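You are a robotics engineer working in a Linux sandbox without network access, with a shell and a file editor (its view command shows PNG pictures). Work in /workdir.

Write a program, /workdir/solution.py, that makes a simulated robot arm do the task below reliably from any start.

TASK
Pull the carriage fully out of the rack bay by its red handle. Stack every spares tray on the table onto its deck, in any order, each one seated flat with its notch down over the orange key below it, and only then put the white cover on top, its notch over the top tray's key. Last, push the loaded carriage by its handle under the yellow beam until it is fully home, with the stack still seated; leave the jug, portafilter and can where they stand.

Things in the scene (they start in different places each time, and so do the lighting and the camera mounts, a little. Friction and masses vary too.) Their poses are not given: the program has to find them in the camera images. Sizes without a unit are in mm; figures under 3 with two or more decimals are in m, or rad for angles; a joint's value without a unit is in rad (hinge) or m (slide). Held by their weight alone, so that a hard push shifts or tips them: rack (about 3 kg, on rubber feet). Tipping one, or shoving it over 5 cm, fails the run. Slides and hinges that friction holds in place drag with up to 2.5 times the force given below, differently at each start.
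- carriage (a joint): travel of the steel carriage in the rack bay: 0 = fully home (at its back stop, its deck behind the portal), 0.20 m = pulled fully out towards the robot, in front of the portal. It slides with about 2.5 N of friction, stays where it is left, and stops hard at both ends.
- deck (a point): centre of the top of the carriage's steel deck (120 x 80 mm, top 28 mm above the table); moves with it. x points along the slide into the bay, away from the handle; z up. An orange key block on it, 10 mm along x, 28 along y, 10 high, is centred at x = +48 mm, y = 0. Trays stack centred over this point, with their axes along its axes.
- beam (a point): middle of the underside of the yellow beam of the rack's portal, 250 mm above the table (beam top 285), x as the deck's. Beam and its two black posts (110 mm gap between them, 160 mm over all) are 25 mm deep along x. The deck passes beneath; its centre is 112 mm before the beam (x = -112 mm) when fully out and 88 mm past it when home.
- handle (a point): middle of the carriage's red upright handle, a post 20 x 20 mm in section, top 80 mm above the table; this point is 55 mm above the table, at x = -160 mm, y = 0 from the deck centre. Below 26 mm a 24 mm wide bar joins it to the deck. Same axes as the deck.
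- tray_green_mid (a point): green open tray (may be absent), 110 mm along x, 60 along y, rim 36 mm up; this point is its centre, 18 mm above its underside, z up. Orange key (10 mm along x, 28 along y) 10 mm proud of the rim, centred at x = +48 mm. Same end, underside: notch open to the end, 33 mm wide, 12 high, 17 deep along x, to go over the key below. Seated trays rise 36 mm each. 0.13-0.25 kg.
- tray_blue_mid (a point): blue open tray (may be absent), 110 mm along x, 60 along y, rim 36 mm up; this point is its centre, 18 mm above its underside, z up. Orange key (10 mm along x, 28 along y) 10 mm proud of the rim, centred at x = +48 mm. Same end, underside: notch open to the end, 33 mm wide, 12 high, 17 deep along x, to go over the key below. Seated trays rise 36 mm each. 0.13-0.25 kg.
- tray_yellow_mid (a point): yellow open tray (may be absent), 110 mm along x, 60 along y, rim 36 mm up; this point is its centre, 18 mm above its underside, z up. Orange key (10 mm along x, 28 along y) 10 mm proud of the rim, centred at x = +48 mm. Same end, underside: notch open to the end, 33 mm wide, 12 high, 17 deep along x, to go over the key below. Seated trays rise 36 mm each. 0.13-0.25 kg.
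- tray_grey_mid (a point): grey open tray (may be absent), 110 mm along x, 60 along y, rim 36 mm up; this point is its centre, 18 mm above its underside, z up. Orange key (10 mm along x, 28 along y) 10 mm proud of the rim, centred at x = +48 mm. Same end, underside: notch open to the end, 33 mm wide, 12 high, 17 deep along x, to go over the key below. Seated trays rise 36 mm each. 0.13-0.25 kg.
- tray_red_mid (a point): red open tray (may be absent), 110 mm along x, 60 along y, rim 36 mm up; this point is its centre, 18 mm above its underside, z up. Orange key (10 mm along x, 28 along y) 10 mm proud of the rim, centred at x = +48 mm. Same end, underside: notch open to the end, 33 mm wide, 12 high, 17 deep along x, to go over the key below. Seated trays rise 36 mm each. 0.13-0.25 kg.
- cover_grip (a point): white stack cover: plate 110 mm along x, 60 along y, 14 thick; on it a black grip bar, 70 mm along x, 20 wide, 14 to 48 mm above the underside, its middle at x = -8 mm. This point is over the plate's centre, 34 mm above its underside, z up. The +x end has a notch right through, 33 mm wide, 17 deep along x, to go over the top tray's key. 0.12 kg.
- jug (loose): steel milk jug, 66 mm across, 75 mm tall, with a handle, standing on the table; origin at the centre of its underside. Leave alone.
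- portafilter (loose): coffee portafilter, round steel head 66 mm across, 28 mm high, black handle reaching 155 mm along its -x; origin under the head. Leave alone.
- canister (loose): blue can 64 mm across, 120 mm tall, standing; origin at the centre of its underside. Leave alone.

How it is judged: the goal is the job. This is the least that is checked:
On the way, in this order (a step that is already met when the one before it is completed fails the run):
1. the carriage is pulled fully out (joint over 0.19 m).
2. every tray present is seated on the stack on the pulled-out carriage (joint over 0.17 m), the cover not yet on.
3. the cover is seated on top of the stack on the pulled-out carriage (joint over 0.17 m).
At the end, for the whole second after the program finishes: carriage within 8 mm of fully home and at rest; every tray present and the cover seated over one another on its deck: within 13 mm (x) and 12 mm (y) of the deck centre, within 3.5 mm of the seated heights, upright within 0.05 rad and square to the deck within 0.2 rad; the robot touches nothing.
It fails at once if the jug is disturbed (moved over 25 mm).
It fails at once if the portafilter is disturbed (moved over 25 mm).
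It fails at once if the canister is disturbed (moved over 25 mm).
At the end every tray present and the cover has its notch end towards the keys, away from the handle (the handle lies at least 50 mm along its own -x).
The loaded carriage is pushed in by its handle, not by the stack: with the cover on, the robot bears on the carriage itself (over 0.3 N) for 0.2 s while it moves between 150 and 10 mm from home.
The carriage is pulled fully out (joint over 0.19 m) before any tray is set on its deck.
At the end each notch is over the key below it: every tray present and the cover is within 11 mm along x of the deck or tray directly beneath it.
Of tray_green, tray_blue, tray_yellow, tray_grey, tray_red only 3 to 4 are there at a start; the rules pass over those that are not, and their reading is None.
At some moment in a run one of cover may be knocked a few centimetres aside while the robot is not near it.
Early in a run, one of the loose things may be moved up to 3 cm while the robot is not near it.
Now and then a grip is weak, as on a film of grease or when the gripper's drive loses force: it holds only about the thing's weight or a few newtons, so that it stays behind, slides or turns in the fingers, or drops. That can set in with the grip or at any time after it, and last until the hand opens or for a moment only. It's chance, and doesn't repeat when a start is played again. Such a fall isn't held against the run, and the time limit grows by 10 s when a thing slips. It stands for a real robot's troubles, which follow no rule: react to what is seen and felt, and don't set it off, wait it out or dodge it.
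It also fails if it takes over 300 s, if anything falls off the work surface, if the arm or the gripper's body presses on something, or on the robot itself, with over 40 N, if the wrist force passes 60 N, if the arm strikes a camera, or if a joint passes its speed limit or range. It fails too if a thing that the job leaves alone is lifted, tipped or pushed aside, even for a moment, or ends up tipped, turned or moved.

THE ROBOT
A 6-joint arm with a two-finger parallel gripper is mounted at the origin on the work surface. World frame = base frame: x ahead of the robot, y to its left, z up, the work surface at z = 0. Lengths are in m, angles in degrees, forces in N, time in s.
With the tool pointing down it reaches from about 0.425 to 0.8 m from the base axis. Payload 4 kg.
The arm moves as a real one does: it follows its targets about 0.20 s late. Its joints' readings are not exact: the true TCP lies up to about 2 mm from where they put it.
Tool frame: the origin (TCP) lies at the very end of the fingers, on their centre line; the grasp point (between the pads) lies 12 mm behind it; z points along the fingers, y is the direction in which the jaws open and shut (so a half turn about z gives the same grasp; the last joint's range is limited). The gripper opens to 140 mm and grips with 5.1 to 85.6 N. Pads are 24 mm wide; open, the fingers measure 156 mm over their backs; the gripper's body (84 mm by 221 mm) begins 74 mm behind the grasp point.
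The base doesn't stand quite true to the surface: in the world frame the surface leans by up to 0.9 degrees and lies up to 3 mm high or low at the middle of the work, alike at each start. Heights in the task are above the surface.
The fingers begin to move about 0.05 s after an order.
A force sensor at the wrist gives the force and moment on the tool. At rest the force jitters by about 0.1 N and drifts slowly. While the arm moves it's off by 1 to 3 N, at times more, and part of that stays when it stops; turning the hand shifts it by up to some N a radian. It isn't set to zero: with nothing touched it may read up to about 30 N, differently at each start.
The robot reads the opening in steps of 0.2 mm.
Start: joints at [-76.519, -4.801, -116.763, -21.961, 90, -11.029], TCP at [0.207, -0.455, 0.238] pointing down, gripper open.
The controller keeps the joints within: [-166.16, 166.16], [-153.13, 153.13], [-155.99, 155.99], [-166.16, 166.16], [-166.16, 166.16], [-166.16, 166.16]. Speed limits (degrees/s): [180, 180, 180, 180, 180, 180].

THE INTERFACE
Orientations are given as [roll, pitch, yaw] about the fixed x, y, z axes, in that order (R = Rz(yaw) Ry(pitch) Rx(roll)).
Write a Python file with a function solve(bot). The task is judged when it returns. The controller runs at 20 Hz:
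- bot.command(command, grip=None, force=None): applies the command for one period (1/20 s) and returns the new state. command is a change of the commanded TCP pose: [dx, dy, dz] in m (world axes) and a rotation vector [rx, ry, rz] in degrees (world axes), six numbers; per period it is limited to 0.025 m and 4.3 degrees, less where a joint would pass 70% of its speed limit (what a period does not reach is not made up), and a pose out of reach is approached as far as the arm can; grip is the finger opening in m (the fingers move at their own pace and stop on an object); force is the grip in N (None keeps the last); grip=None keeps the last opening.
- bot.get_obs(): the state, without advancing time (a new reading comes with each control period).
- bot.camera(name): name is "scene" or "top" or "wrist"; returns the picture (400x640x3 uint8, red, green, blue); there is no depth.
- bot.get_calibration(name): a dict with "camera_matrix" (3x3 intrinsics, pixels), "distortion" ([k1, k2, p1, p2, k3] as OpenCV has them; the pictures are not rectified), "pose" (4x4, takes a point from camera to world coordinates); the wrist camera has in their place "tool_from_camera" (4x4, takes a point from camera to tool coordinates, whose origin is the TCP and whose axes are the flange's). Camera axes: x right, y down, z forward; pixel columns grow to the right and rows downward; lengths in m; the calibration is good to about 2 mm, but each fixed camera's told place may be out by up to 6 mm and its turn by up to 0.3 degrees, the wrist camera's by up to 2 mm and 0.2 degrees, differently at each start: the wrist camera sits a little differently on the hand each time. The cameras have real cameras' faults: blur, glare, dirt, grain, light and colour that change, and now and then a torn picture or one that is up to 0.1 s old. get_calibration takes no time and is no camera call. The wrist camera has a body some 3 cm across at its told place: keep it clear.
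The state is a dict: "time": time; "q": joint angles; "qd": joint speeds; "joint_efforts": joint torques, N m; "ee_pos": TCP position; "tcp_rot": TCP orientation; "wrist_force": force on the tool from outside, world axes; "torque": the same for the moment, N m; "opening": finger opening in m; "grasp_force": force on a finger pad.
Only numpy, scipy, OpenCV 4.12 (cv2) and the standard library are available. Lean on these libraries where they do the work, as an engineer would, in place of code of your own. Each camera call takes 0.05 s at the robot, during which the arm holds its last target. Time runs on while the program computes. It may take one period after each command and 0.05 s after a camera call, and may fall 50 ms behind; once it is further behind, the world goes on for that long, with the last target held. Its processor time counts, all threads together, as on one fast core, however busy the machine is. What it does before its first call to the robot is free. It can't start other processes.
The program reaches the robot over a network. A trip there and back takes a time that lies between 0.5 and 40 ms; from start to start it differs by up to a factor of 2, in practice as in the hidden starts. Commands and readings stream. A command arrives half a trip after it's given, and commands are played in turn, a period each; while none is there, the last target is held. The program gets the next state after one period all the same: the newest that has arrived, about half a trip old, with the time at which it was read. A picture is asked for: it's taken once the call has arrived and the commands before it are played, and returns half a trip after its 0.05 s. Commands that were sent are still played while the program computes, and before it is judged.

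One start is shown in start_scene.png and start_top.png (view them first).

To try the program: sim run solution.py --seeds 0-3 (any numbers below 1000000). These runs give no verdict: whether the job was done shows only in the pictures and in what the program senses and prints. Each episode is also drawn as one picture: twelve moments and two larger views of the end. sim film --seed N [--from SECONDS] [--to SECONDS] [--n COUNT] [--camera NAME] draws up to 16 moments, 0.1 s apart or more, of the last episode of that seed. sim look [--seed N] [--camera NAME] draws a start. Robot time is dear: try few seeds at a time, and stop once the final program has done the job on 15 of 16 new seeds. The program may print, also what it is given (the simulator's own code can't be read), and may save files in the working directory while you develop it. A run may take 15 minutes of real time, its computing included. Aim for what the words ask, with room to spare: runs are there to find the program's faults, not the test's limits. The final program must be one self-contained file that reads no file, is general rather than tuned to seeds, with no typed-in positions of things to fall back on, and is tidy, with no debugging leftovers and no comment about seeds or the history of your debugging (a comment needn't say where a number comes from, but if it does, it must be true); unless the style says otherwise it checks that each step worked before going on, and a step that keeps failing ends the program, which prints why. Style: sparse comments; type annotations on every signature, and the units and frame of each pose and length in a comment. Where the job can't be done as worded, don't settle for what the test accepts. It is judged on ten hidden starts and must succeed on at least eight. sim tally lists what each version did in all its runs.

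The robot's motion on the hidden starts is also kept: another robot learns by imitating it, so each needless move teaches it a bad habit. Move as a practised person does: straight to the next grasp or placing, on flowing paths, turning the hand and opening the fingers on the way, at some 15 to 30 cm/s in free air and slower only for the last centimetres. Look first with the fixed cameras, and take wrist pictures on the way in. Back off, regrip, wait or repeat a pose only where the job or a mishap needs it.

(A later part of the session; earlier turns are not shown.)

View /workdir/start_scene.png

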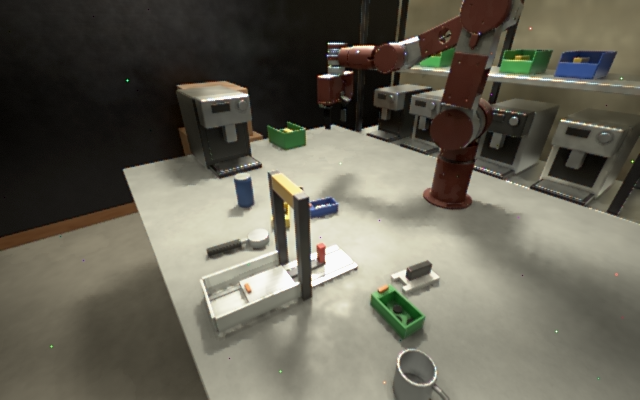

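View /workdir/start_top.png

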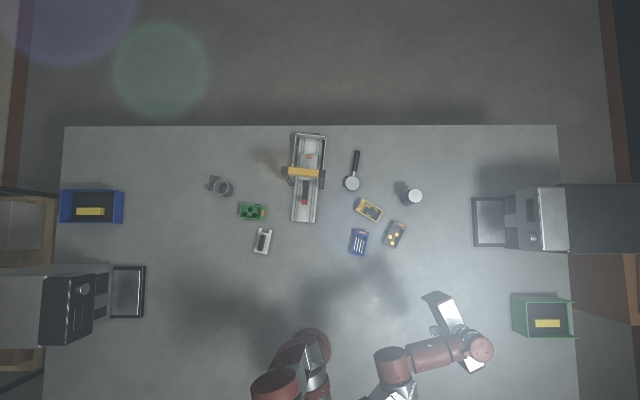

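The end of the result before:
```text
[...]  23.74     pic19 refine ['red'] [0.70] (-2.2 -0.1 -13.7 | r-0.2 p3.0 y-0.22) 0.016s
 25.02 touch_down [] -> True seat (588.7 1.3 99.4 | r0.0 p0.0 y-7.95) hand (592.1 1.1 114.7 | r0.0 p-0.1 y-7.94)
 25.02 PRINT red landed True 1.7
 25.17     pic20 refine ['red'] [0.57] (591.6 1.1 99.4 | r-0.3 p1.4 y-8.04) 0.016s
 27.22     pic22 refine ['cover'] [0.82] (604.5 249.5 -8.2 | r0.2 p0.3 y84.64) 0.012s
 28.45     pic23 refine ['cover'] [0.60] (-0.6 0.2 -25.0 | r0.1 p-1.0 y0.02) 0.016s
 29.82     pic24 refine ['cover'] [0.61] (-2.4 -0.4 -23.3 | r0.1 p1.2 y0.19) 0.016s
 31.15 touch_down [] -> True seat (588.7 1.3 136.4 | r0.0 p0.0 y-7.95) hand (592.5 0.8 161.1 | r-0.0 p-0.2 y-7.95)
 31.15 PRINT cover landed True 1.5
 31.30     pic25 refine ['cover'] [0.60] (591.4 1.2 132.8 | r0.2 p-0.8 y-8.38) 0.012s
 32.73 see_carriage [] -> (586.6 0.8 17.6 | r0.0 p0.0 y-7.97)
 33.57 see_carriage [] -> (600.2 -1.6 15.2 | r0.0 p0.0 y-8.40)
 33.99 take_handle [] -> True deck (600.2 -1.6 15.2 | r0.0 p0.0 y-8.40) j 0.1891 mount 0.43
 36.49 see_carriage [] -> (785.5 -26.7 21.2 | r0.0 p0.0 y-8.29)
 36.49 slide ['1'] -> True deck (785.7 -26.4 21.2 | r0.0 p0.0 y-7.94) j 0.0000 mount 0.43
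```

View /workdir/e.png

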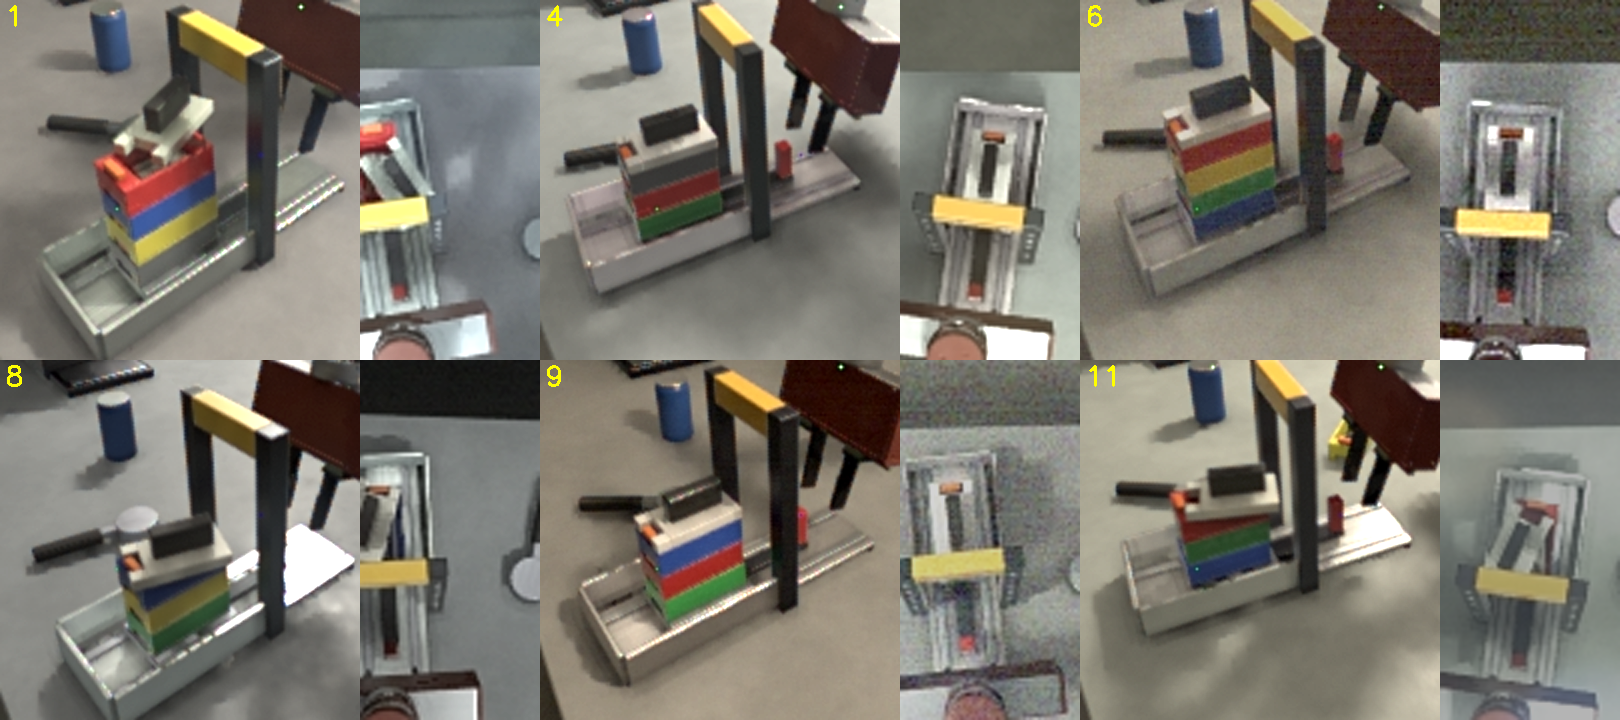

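```bash
cd /workdir; sim film --seed 8 --from 32.4 --to 40 --n 16 --camera top; sim film --seed 11 --from 31.4 --to 38.9 --n 16 --camera scene;  sim film --seed 1 --from 39.2 --to 46.8 --n 16 --camera scene; grep -E "search \['(cover|yellow)" runs/s{1,3,4,6,8,9,11}.txt | grep -v "s[1-9].txt.*yellow" | cut -c1-120
```

```text
picture: /workdir/pics/part_2_8.png
picture: /workdir/pics/part_3_11.png
picture: /workdir/pics/part_4_1.png
runs/s1.txt:  0.00     pic2 search ['cover'] [0.78] (493.0 380.0 0.0 | r0.0 p0.0 y-79.00) 0.104s
runs/s1.txt: 32.38     pic27 search ['cover'] [0.78] (496.8 373.8 0.0 | r0.0 p0.0 y-79.00) 0.013s
runs/s1.txt: 34.63     pic28 search ['cover'] [0.70] (497.8 372.8 0.0 | r0.0 p0.0 y-79.00) 0.015s
runs/s3.txt:  0.00     pic2 search ['cover'] [0.85] (493.0 -380.0 0.0 | r0.0 p0.0 y-107.70) 0.102s
runs/s3.txt: 30.93     pic26 search ['cover'] [0.85] (494.6 -373.9 0.0 | r0.0 p0.0 y-107.70) 0.015s
runs/s3.txt: 33.29     pic27 search ['cover'] [0.74] (493.6 -373.9 0.0 | r0.0 p0.0 y-106.40) 0.019s
runs/s4.txt:  0.00     pic2 search ['cover'] [0.82] (484.0 -374.0 0.0 | r0.0 p0.0 y-34.00) 0.104s
runs/s4.txt: 27.92     pic24 search ['cover'] [0.81] (485.7 -372.4 0.0 | r0.0 p0.0 y-34.00) 0.020s
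runs/s4.txt: 30.23     pic25 search ['cover'] [0.77] (490.7 -375.4 0.0 | r0.0 p0.0 y-35.30) 0.014s
runs/s6.txt:  0.00     pic2 search ['cover'] [0.90] (451.0 -211.0 0.0 | r0.0 p0.0 y-81.70) 0.096s
runs/s6.txt: 34.88     pic29 search ['cover'] [0.79] (451.8 -163.6 0.0 | r0.0 p0.0 y-84.40) 0.024s
runs/s6.txt: 36.93     pic30 search ['cover'] [0.75] (455.8 -162.6 0.0 | r0.0 p0.0 y-83.10) 0.017s
runs/s8.txt:  0.00     pic2 search ['cover'] [0.87] (592.0 -257.0 0.0 | r0.0 p0.0 y27.30) 0.100s
runs/s8.txt: 26.46     pic21 search ['cover'] [0.86] (589.2 -252.6 0.0 | r0.0 p0.0 y27.30) 0.016s
runs/s8.txt: 28.45     pic22 search ['cover'] [0.78] (592.2 -252.6 0.0 | r0.0 p0.0 y26.00) 0.016s
runs/s9.txt:  0.00     pic2 search ['cover'] [0.86] (614.0 -236.0 0.0 | r0.0 p0.0 y98.00) 0.104s
runs/s9.txt: 27.12     pic21 search ['cover'] [0.86] (607.6 -237.3 0.0 | r0.0 p0.0 y98.00) 0.016s
runs/s9.txt: 29.22     pic22 search ['cover'] [0.75] (608.6 -236.3 0.0 | r0.0 p0.0 y98.00) 0.016s
runs/s11.txt:  0.00     pic2 search ['yellow'] [0.50] (454.0 -209.0 0.0 | r0.0 p0.0 y41.00) 0.099s
runs/s11.txt:  0.00     pic2 search ['cover'] [0.79] (596.0 247.0 0.0 | r0.0 p0.0 y86.00) 0.100s
runs/s11.txt: 25.17     pic21 search ['cover'] [0.84] (604.4 248.2 0.0 | r0.0 p0.0 y86.00) 0.016s
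runs/s11.txt: 27.22     pic22 search ['cover'] [0.77] (605.4 248.2 0.0 | r0.0 p0.0 y86.00) 0.016s
```

View /workdir/pics/part_2_8.png

View /workdir/pics/part_3_11.png

View /workdir/pics/part_4_1.png

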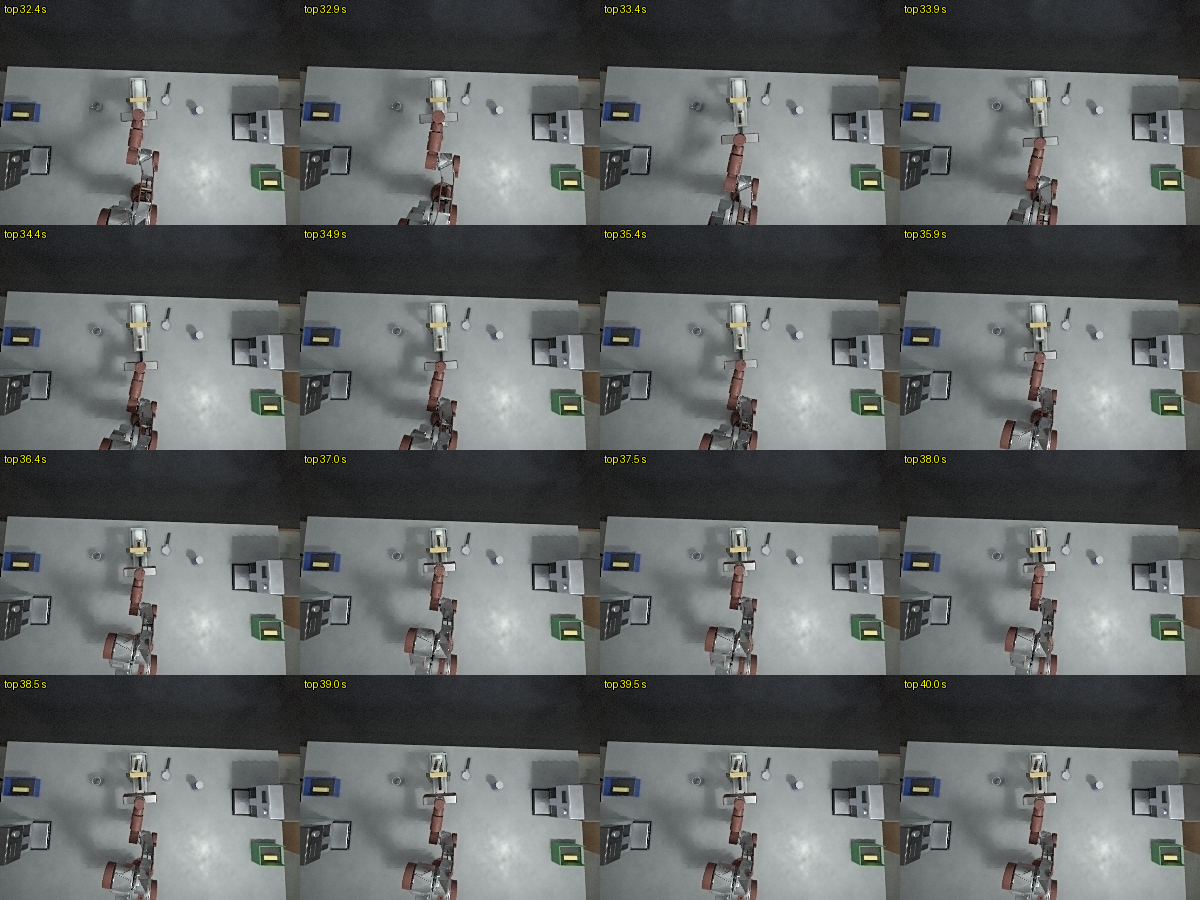

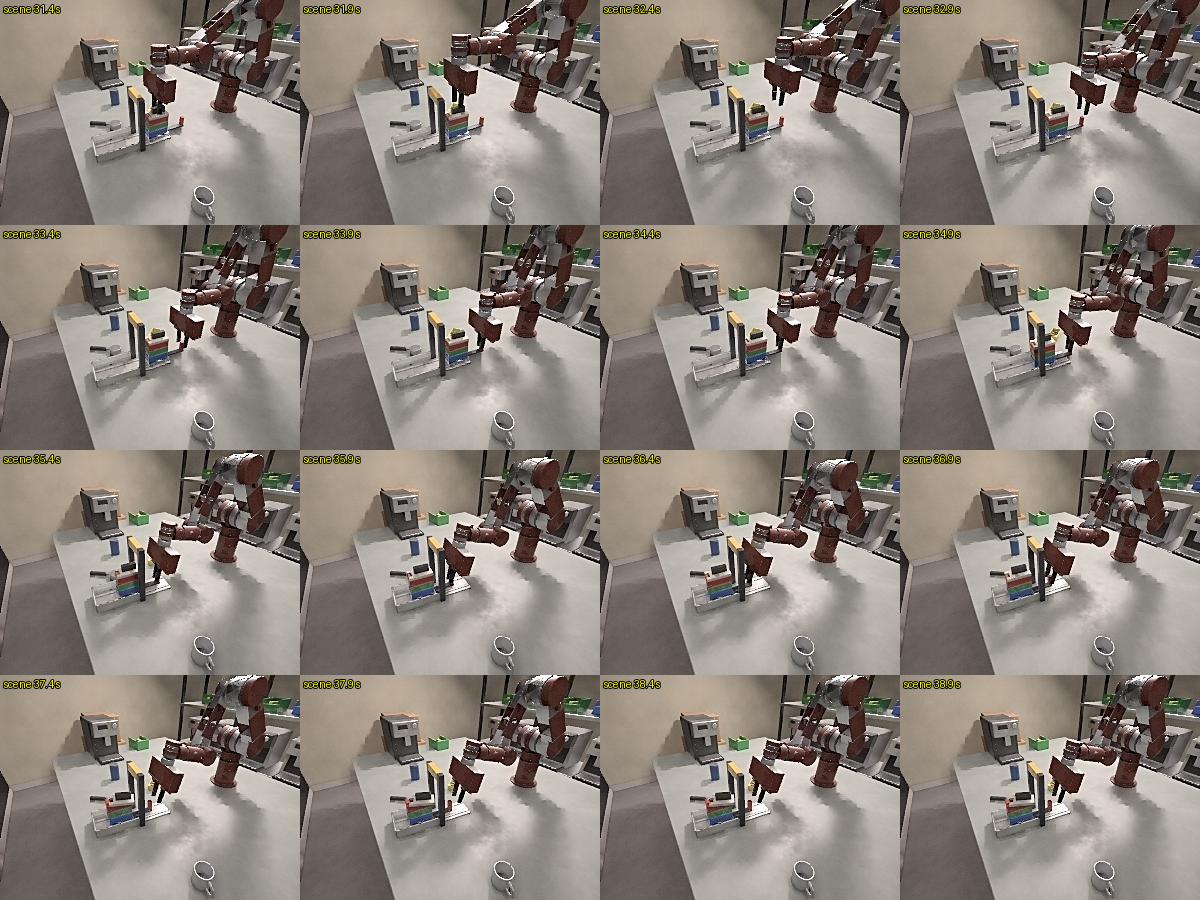

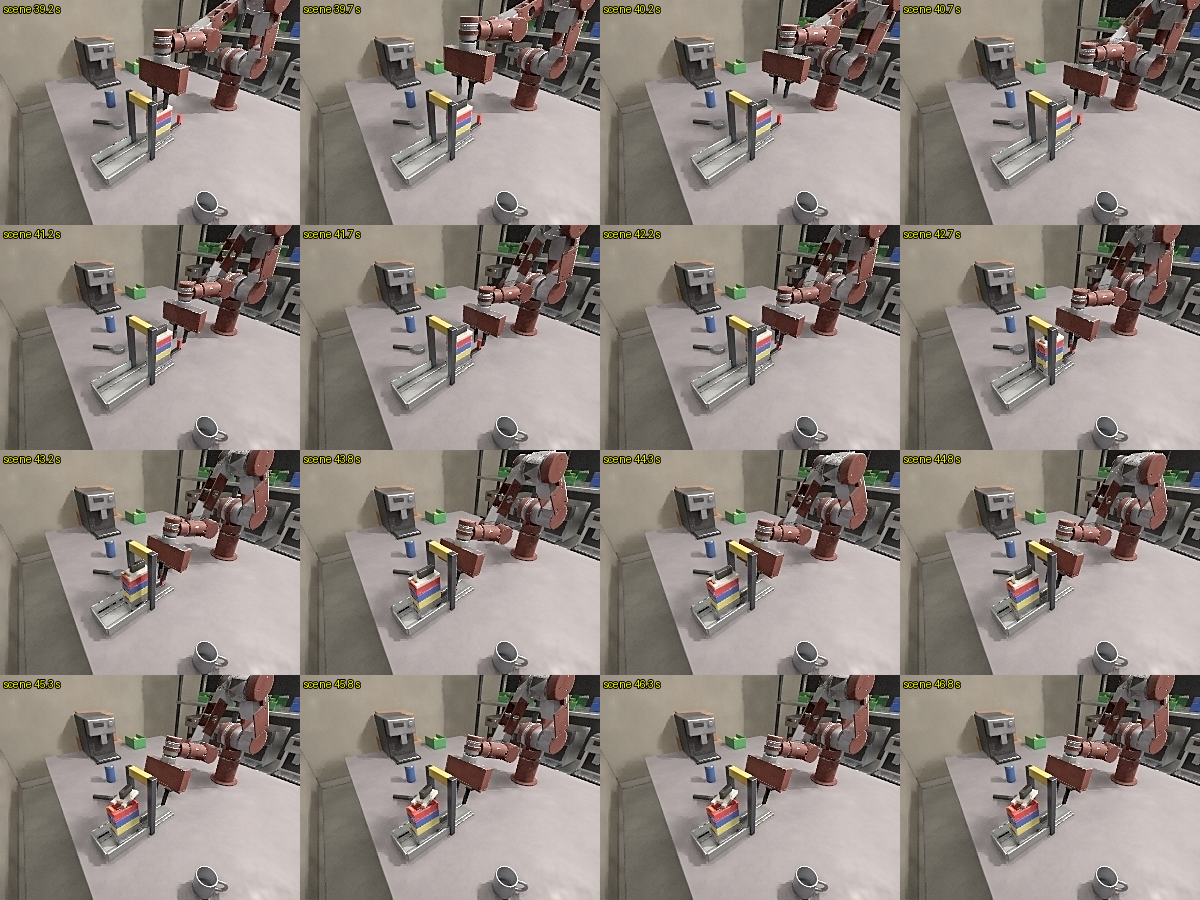

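```bash
cd /workdir; cat > dev/load.py <<'E'
import sys,pickle,glob;sys.path.insert(0,'/workdir')
import numpy as np,cv2,solution as S
cv2.setNumThreads(1)
M={**S.MODELS,'carriage':S.CARRIAGE}
def view(d,i,proj,rows=302):
    c=d['cal']['wrist'];K=c['camera_matrix'];im=cv2.undistort(cv2.medianBlur(d['pics'][i][1],3),K,c['distortion'])
    cam=np.linalg.inv(np.vstack([np.linalg.inv(K)@proj,[0,0,0,1]]))
    return S.View(im,K,cam,rows),im
def eul(p): return S.Rotation.from_matrix(p[:3,:3]).as_euler('xyz',degrees=True)
def runs(seeds):
    for s in seeds: yield s,pickle.load(open(f'runs/s{s}.pkl','rb'))
E
cat > dev/a1.py <<'E'
from load import *
# average in-hand pictures, rectified to the rim plane / key plane using a pitch-0 pose fitted on side edges only
acc={}
for s,d in runs([1,3,4,6,8,9,11]):
    for i,k,n,p,sc,proj,g in d['fits']:
        if k=='refine' and abs(p[0,3])<.05 and n!='cover' and sc>.6:
            v,im=view(d,i,proj);m=S.Model([(0,0,110,60,36,(1,2,1))],S.outline(-51,35,26,36)+S.outline(-55,55,30,36)[:2],.5)
            f=v.align(m,S.pose(p[:3,3]+(0,0,-.001)),(3,2,3,.01,.01,.7))
            out=[]
            for z in(36,46):
                X,Y=np.mgrid[66:-10:-.2,38:-38:-.2];u=v.project(S.apply(f.pose,np.stack([X,Y,X*0+z],-1)/1000)).astype('f4')
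                r=cv2.remap(im,u,None,cv2.INTER_CUBIC).astype('f4');out.append(r/r.mean()*100)
            acc.setdefault(n,[]).append(np.vstack(out))
B=[]
for n,a in acc.items():
    b=np.clip(np.mean(a,0),0,255).astype('u1')[...,::-1].copy()
    for x in(55,35): b[round((66-x)*5),::6]=255
    for y in(30,26,-26,-30): b[:380:6,round((38-y)*5)]=255
    for x in(53,43): b[380+round((66-x)*5),::6]=255
    for y in(14,-14): b[380::6,round((38-y)*5)]=255
    B.append(b)
cv2.imwrite('m.png',np.hstack(B))
B=[]
for s,d in runs([1,4,6,8,11,9]):
    ids=[f for f in d['fits'] if f[2]=='carriage']
    for f in(ids[1],ids[2],ids[-2],ids[-1]):
        im=view(d,f[0],f[5])[1][:310,240:400];B.append(np.clip(im*(110/np.median(im)),0,255).astype('u1')[...,::-1])
cv2.imwrite('w.png',np.vstack([np.hstack(B[:12]),np.hstack(B[12:])]))
E
PYTHONPATH=dev python3 dev/a1.py
```

View /workdir/m.png

View /workdir/w.png

```text
Traceback (most recent call last):
  File "/workdir/dev/a1.py", line 1, in <module>
    from load import *
  File "/workdir/dev/load.py", line 2, in <module>
    import numpy as np,cv2,solution as S
ModuleNotFoundError: No module named 'cv2'
```

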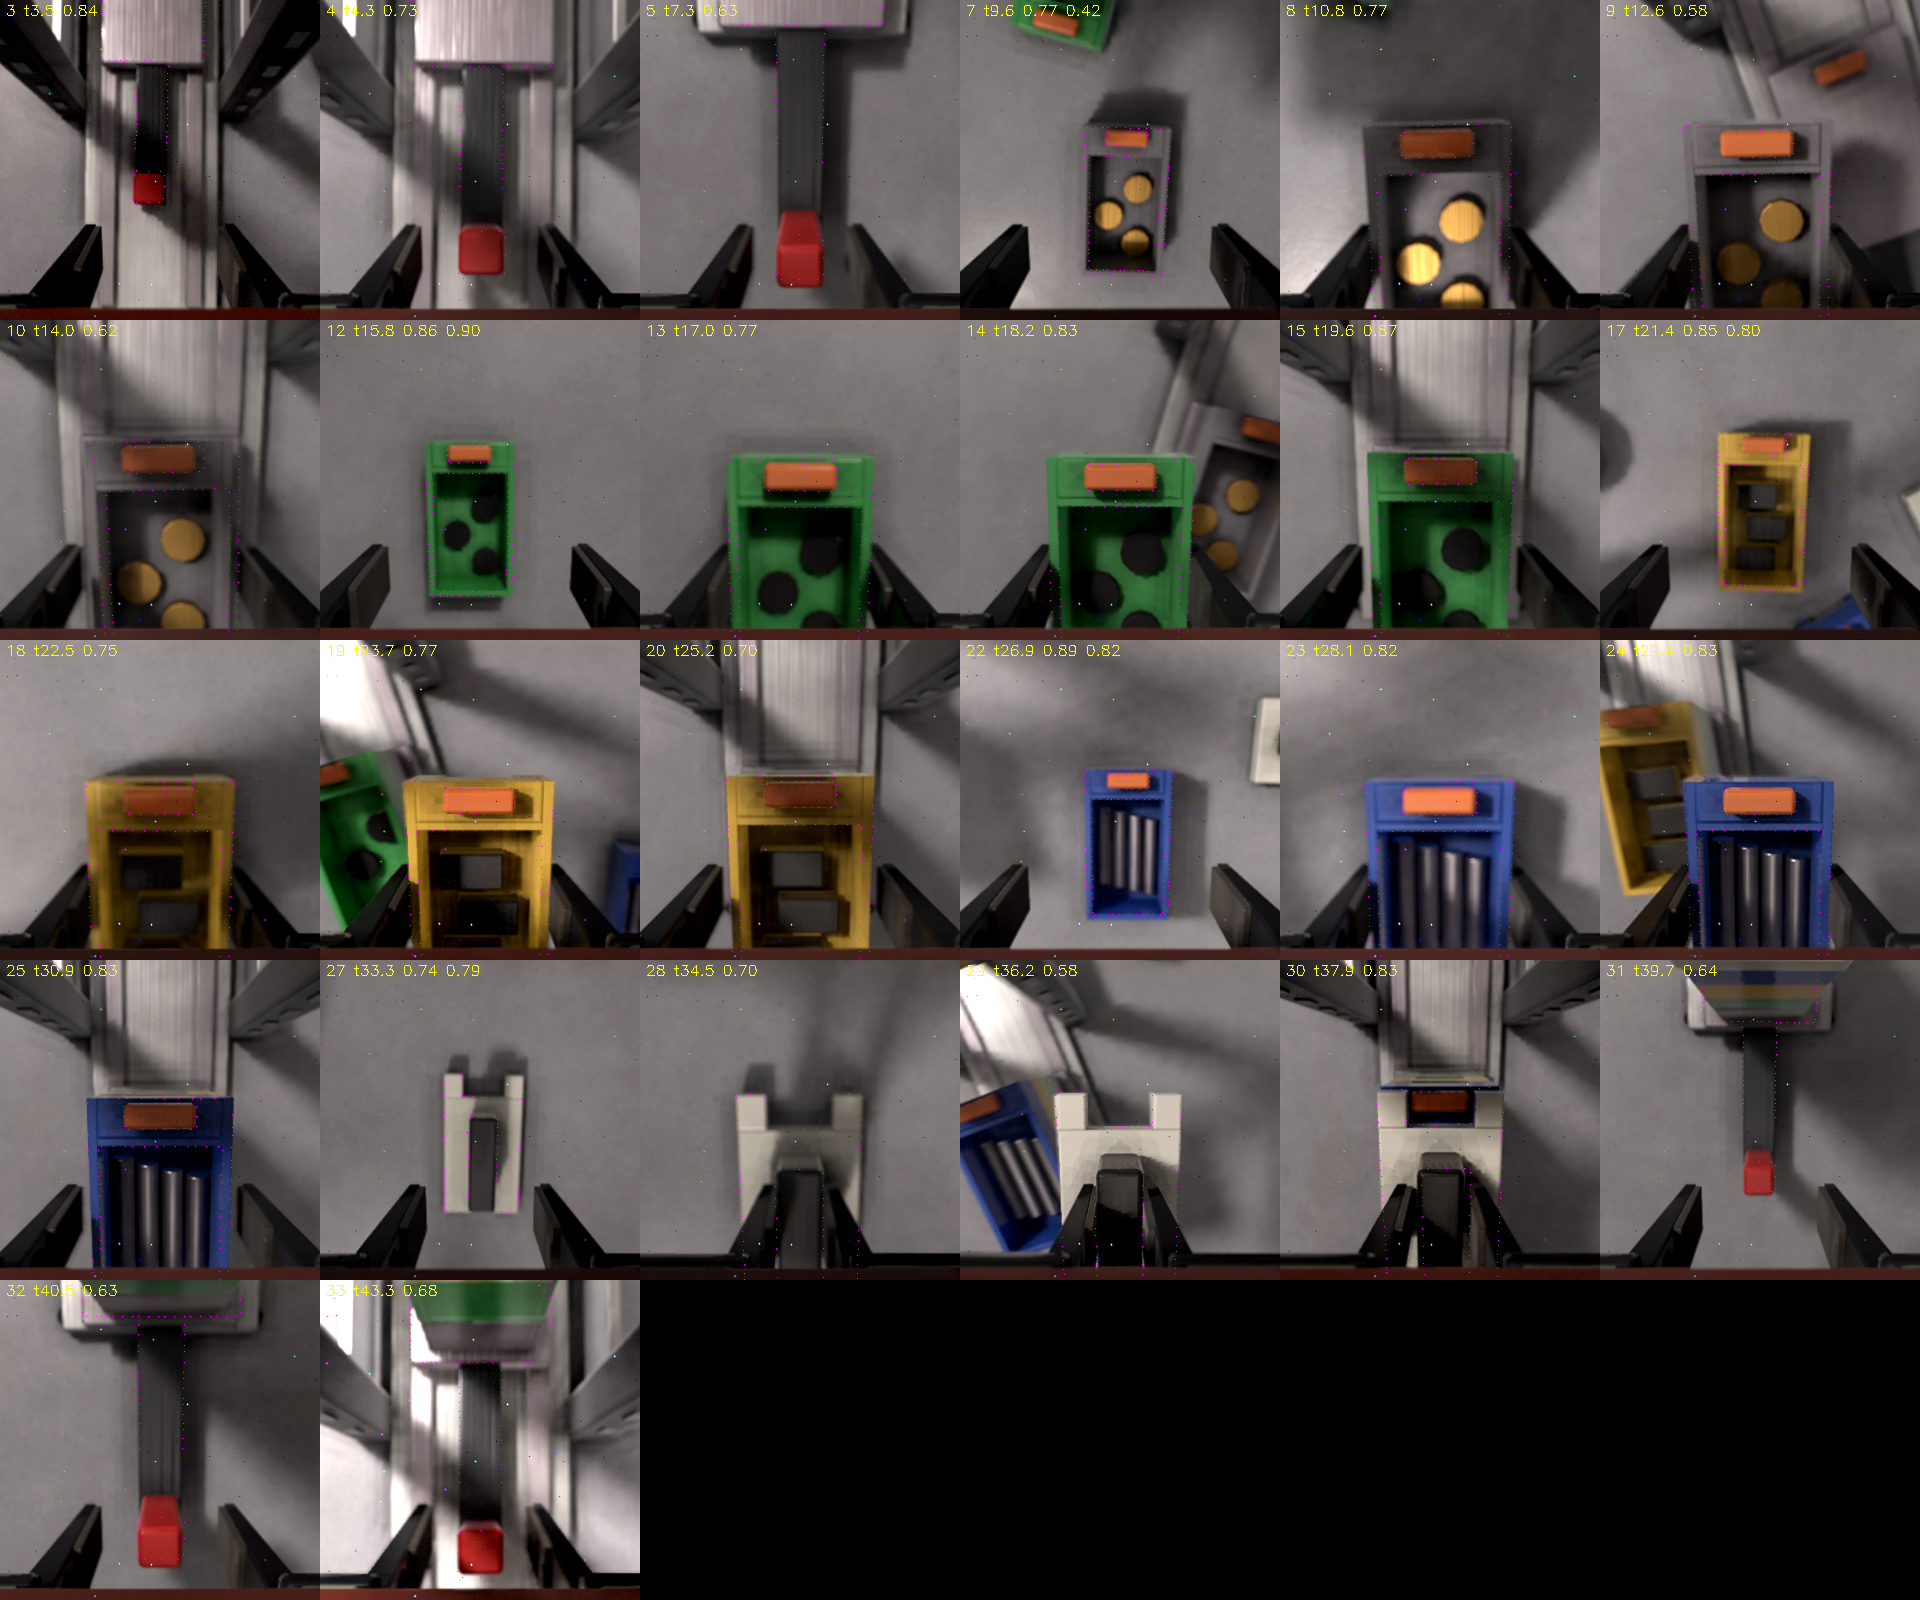

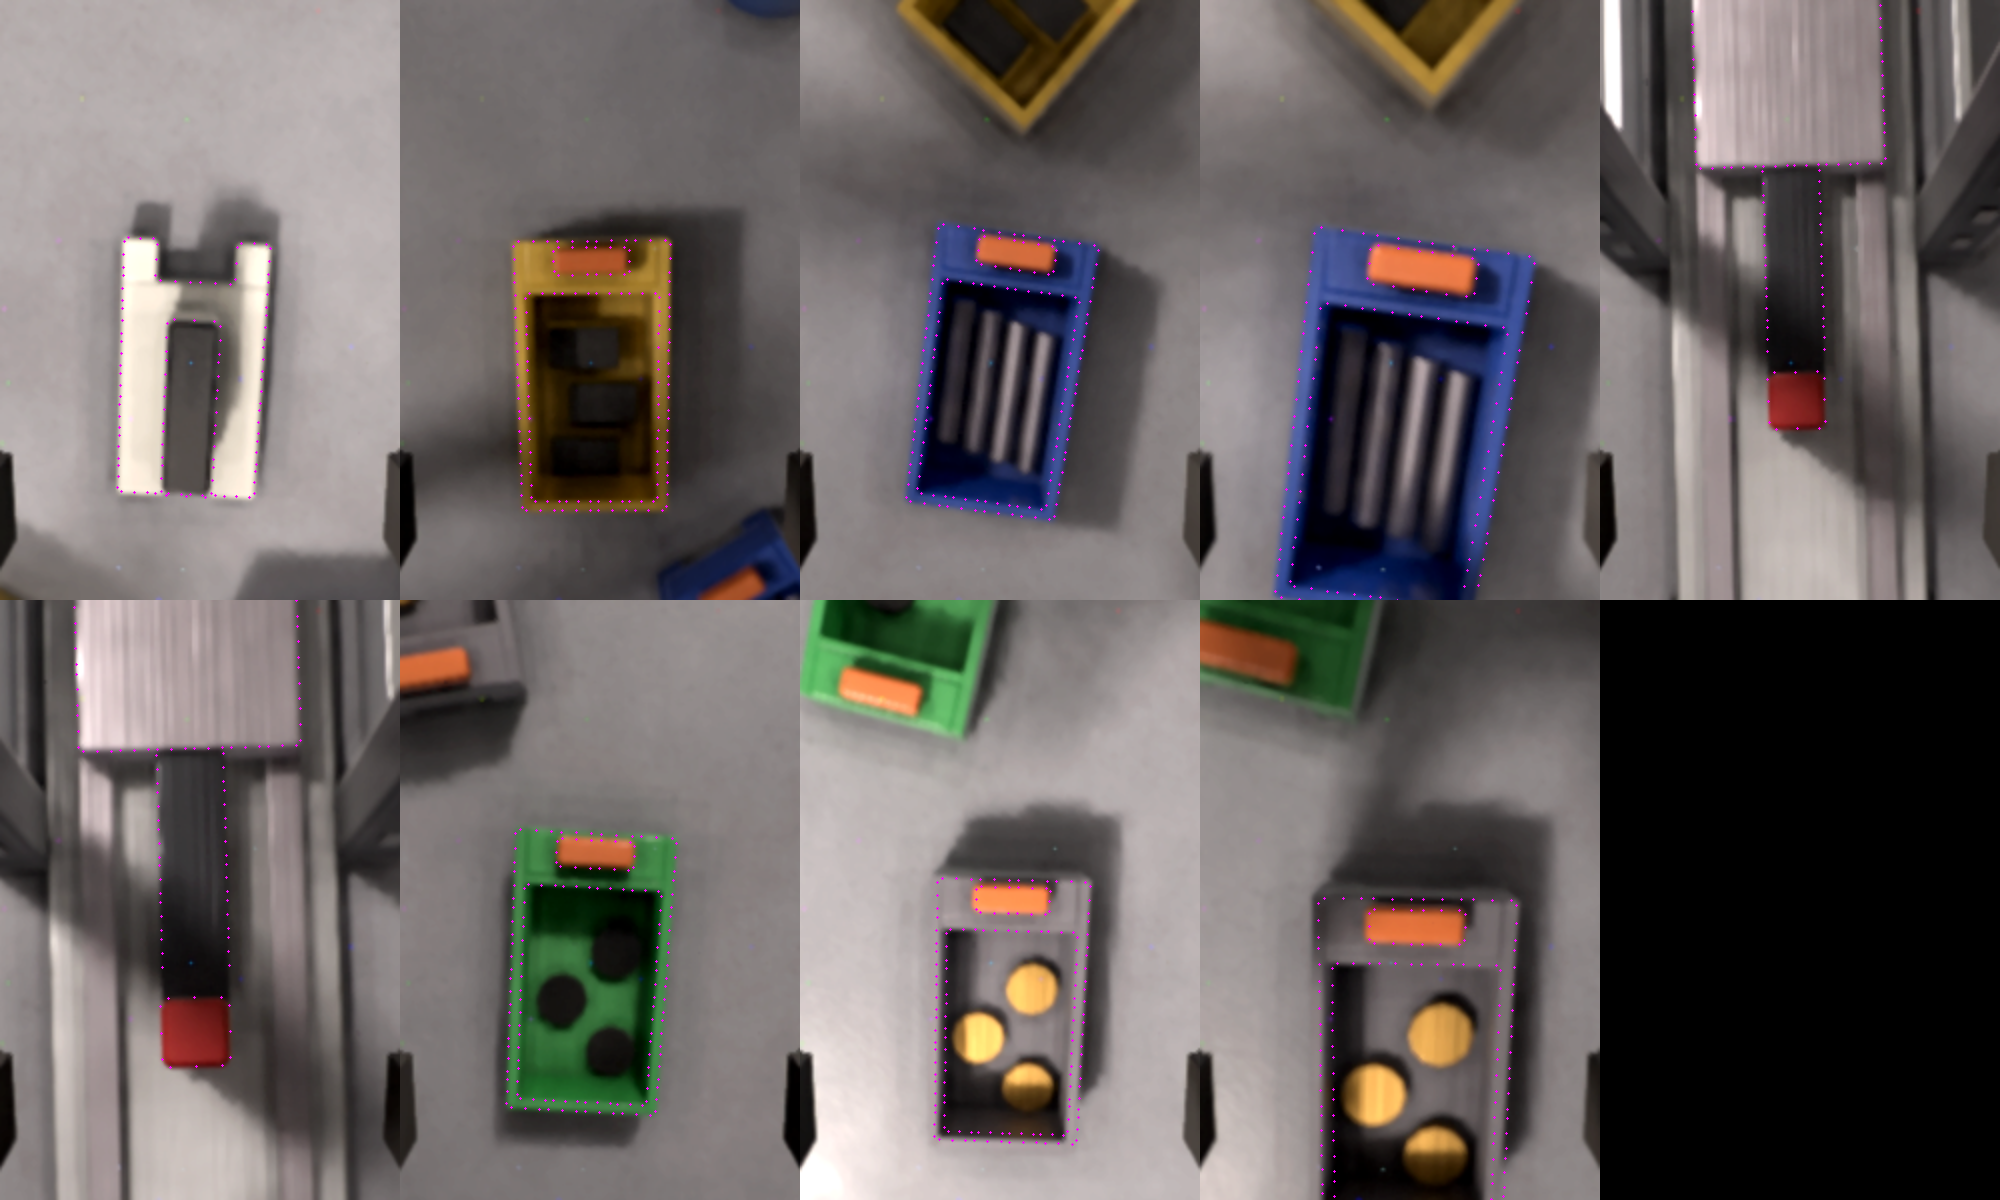

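```bash
cd /workdir; python3 dev/a1.py && python3 -c "
import cv2,numpy as np
a=cv2.imread('m.png');b=cv2.imread('w.png');cv2.imwrite('m.png',np.vstack([a,b[:,:a.shape[1]]]))"
```

View /workdir/m.png

```text
/workdir/dev/a1.py:27: RuntimeWarning: divide by zero encountered in scalar divide
  im=view(d,f[0],f[5])[1][:310,240:400];B.append(np.clip(im*(110/np.median(im)),0,255).astype('u1')[...,::-1])
/workdir/dev/a1.py:27: RuntimeWarning: invalid value encountered in multiply
  im=view(d,f[0],f[5])[1][:310,240:400];B.append(np.clip(im*(110/np.median(im)),0,255).astype('u1')[...,::-1])
/workdir/dev/a1.py:27: RuntimeWarning: invalid value encountered in cast
  im=view(d,f[0],f[5])[1][:310,240:400];B.append(np.clip(im*(110/np.median(im)),0,255).astype('u1')[...,::-1])
```

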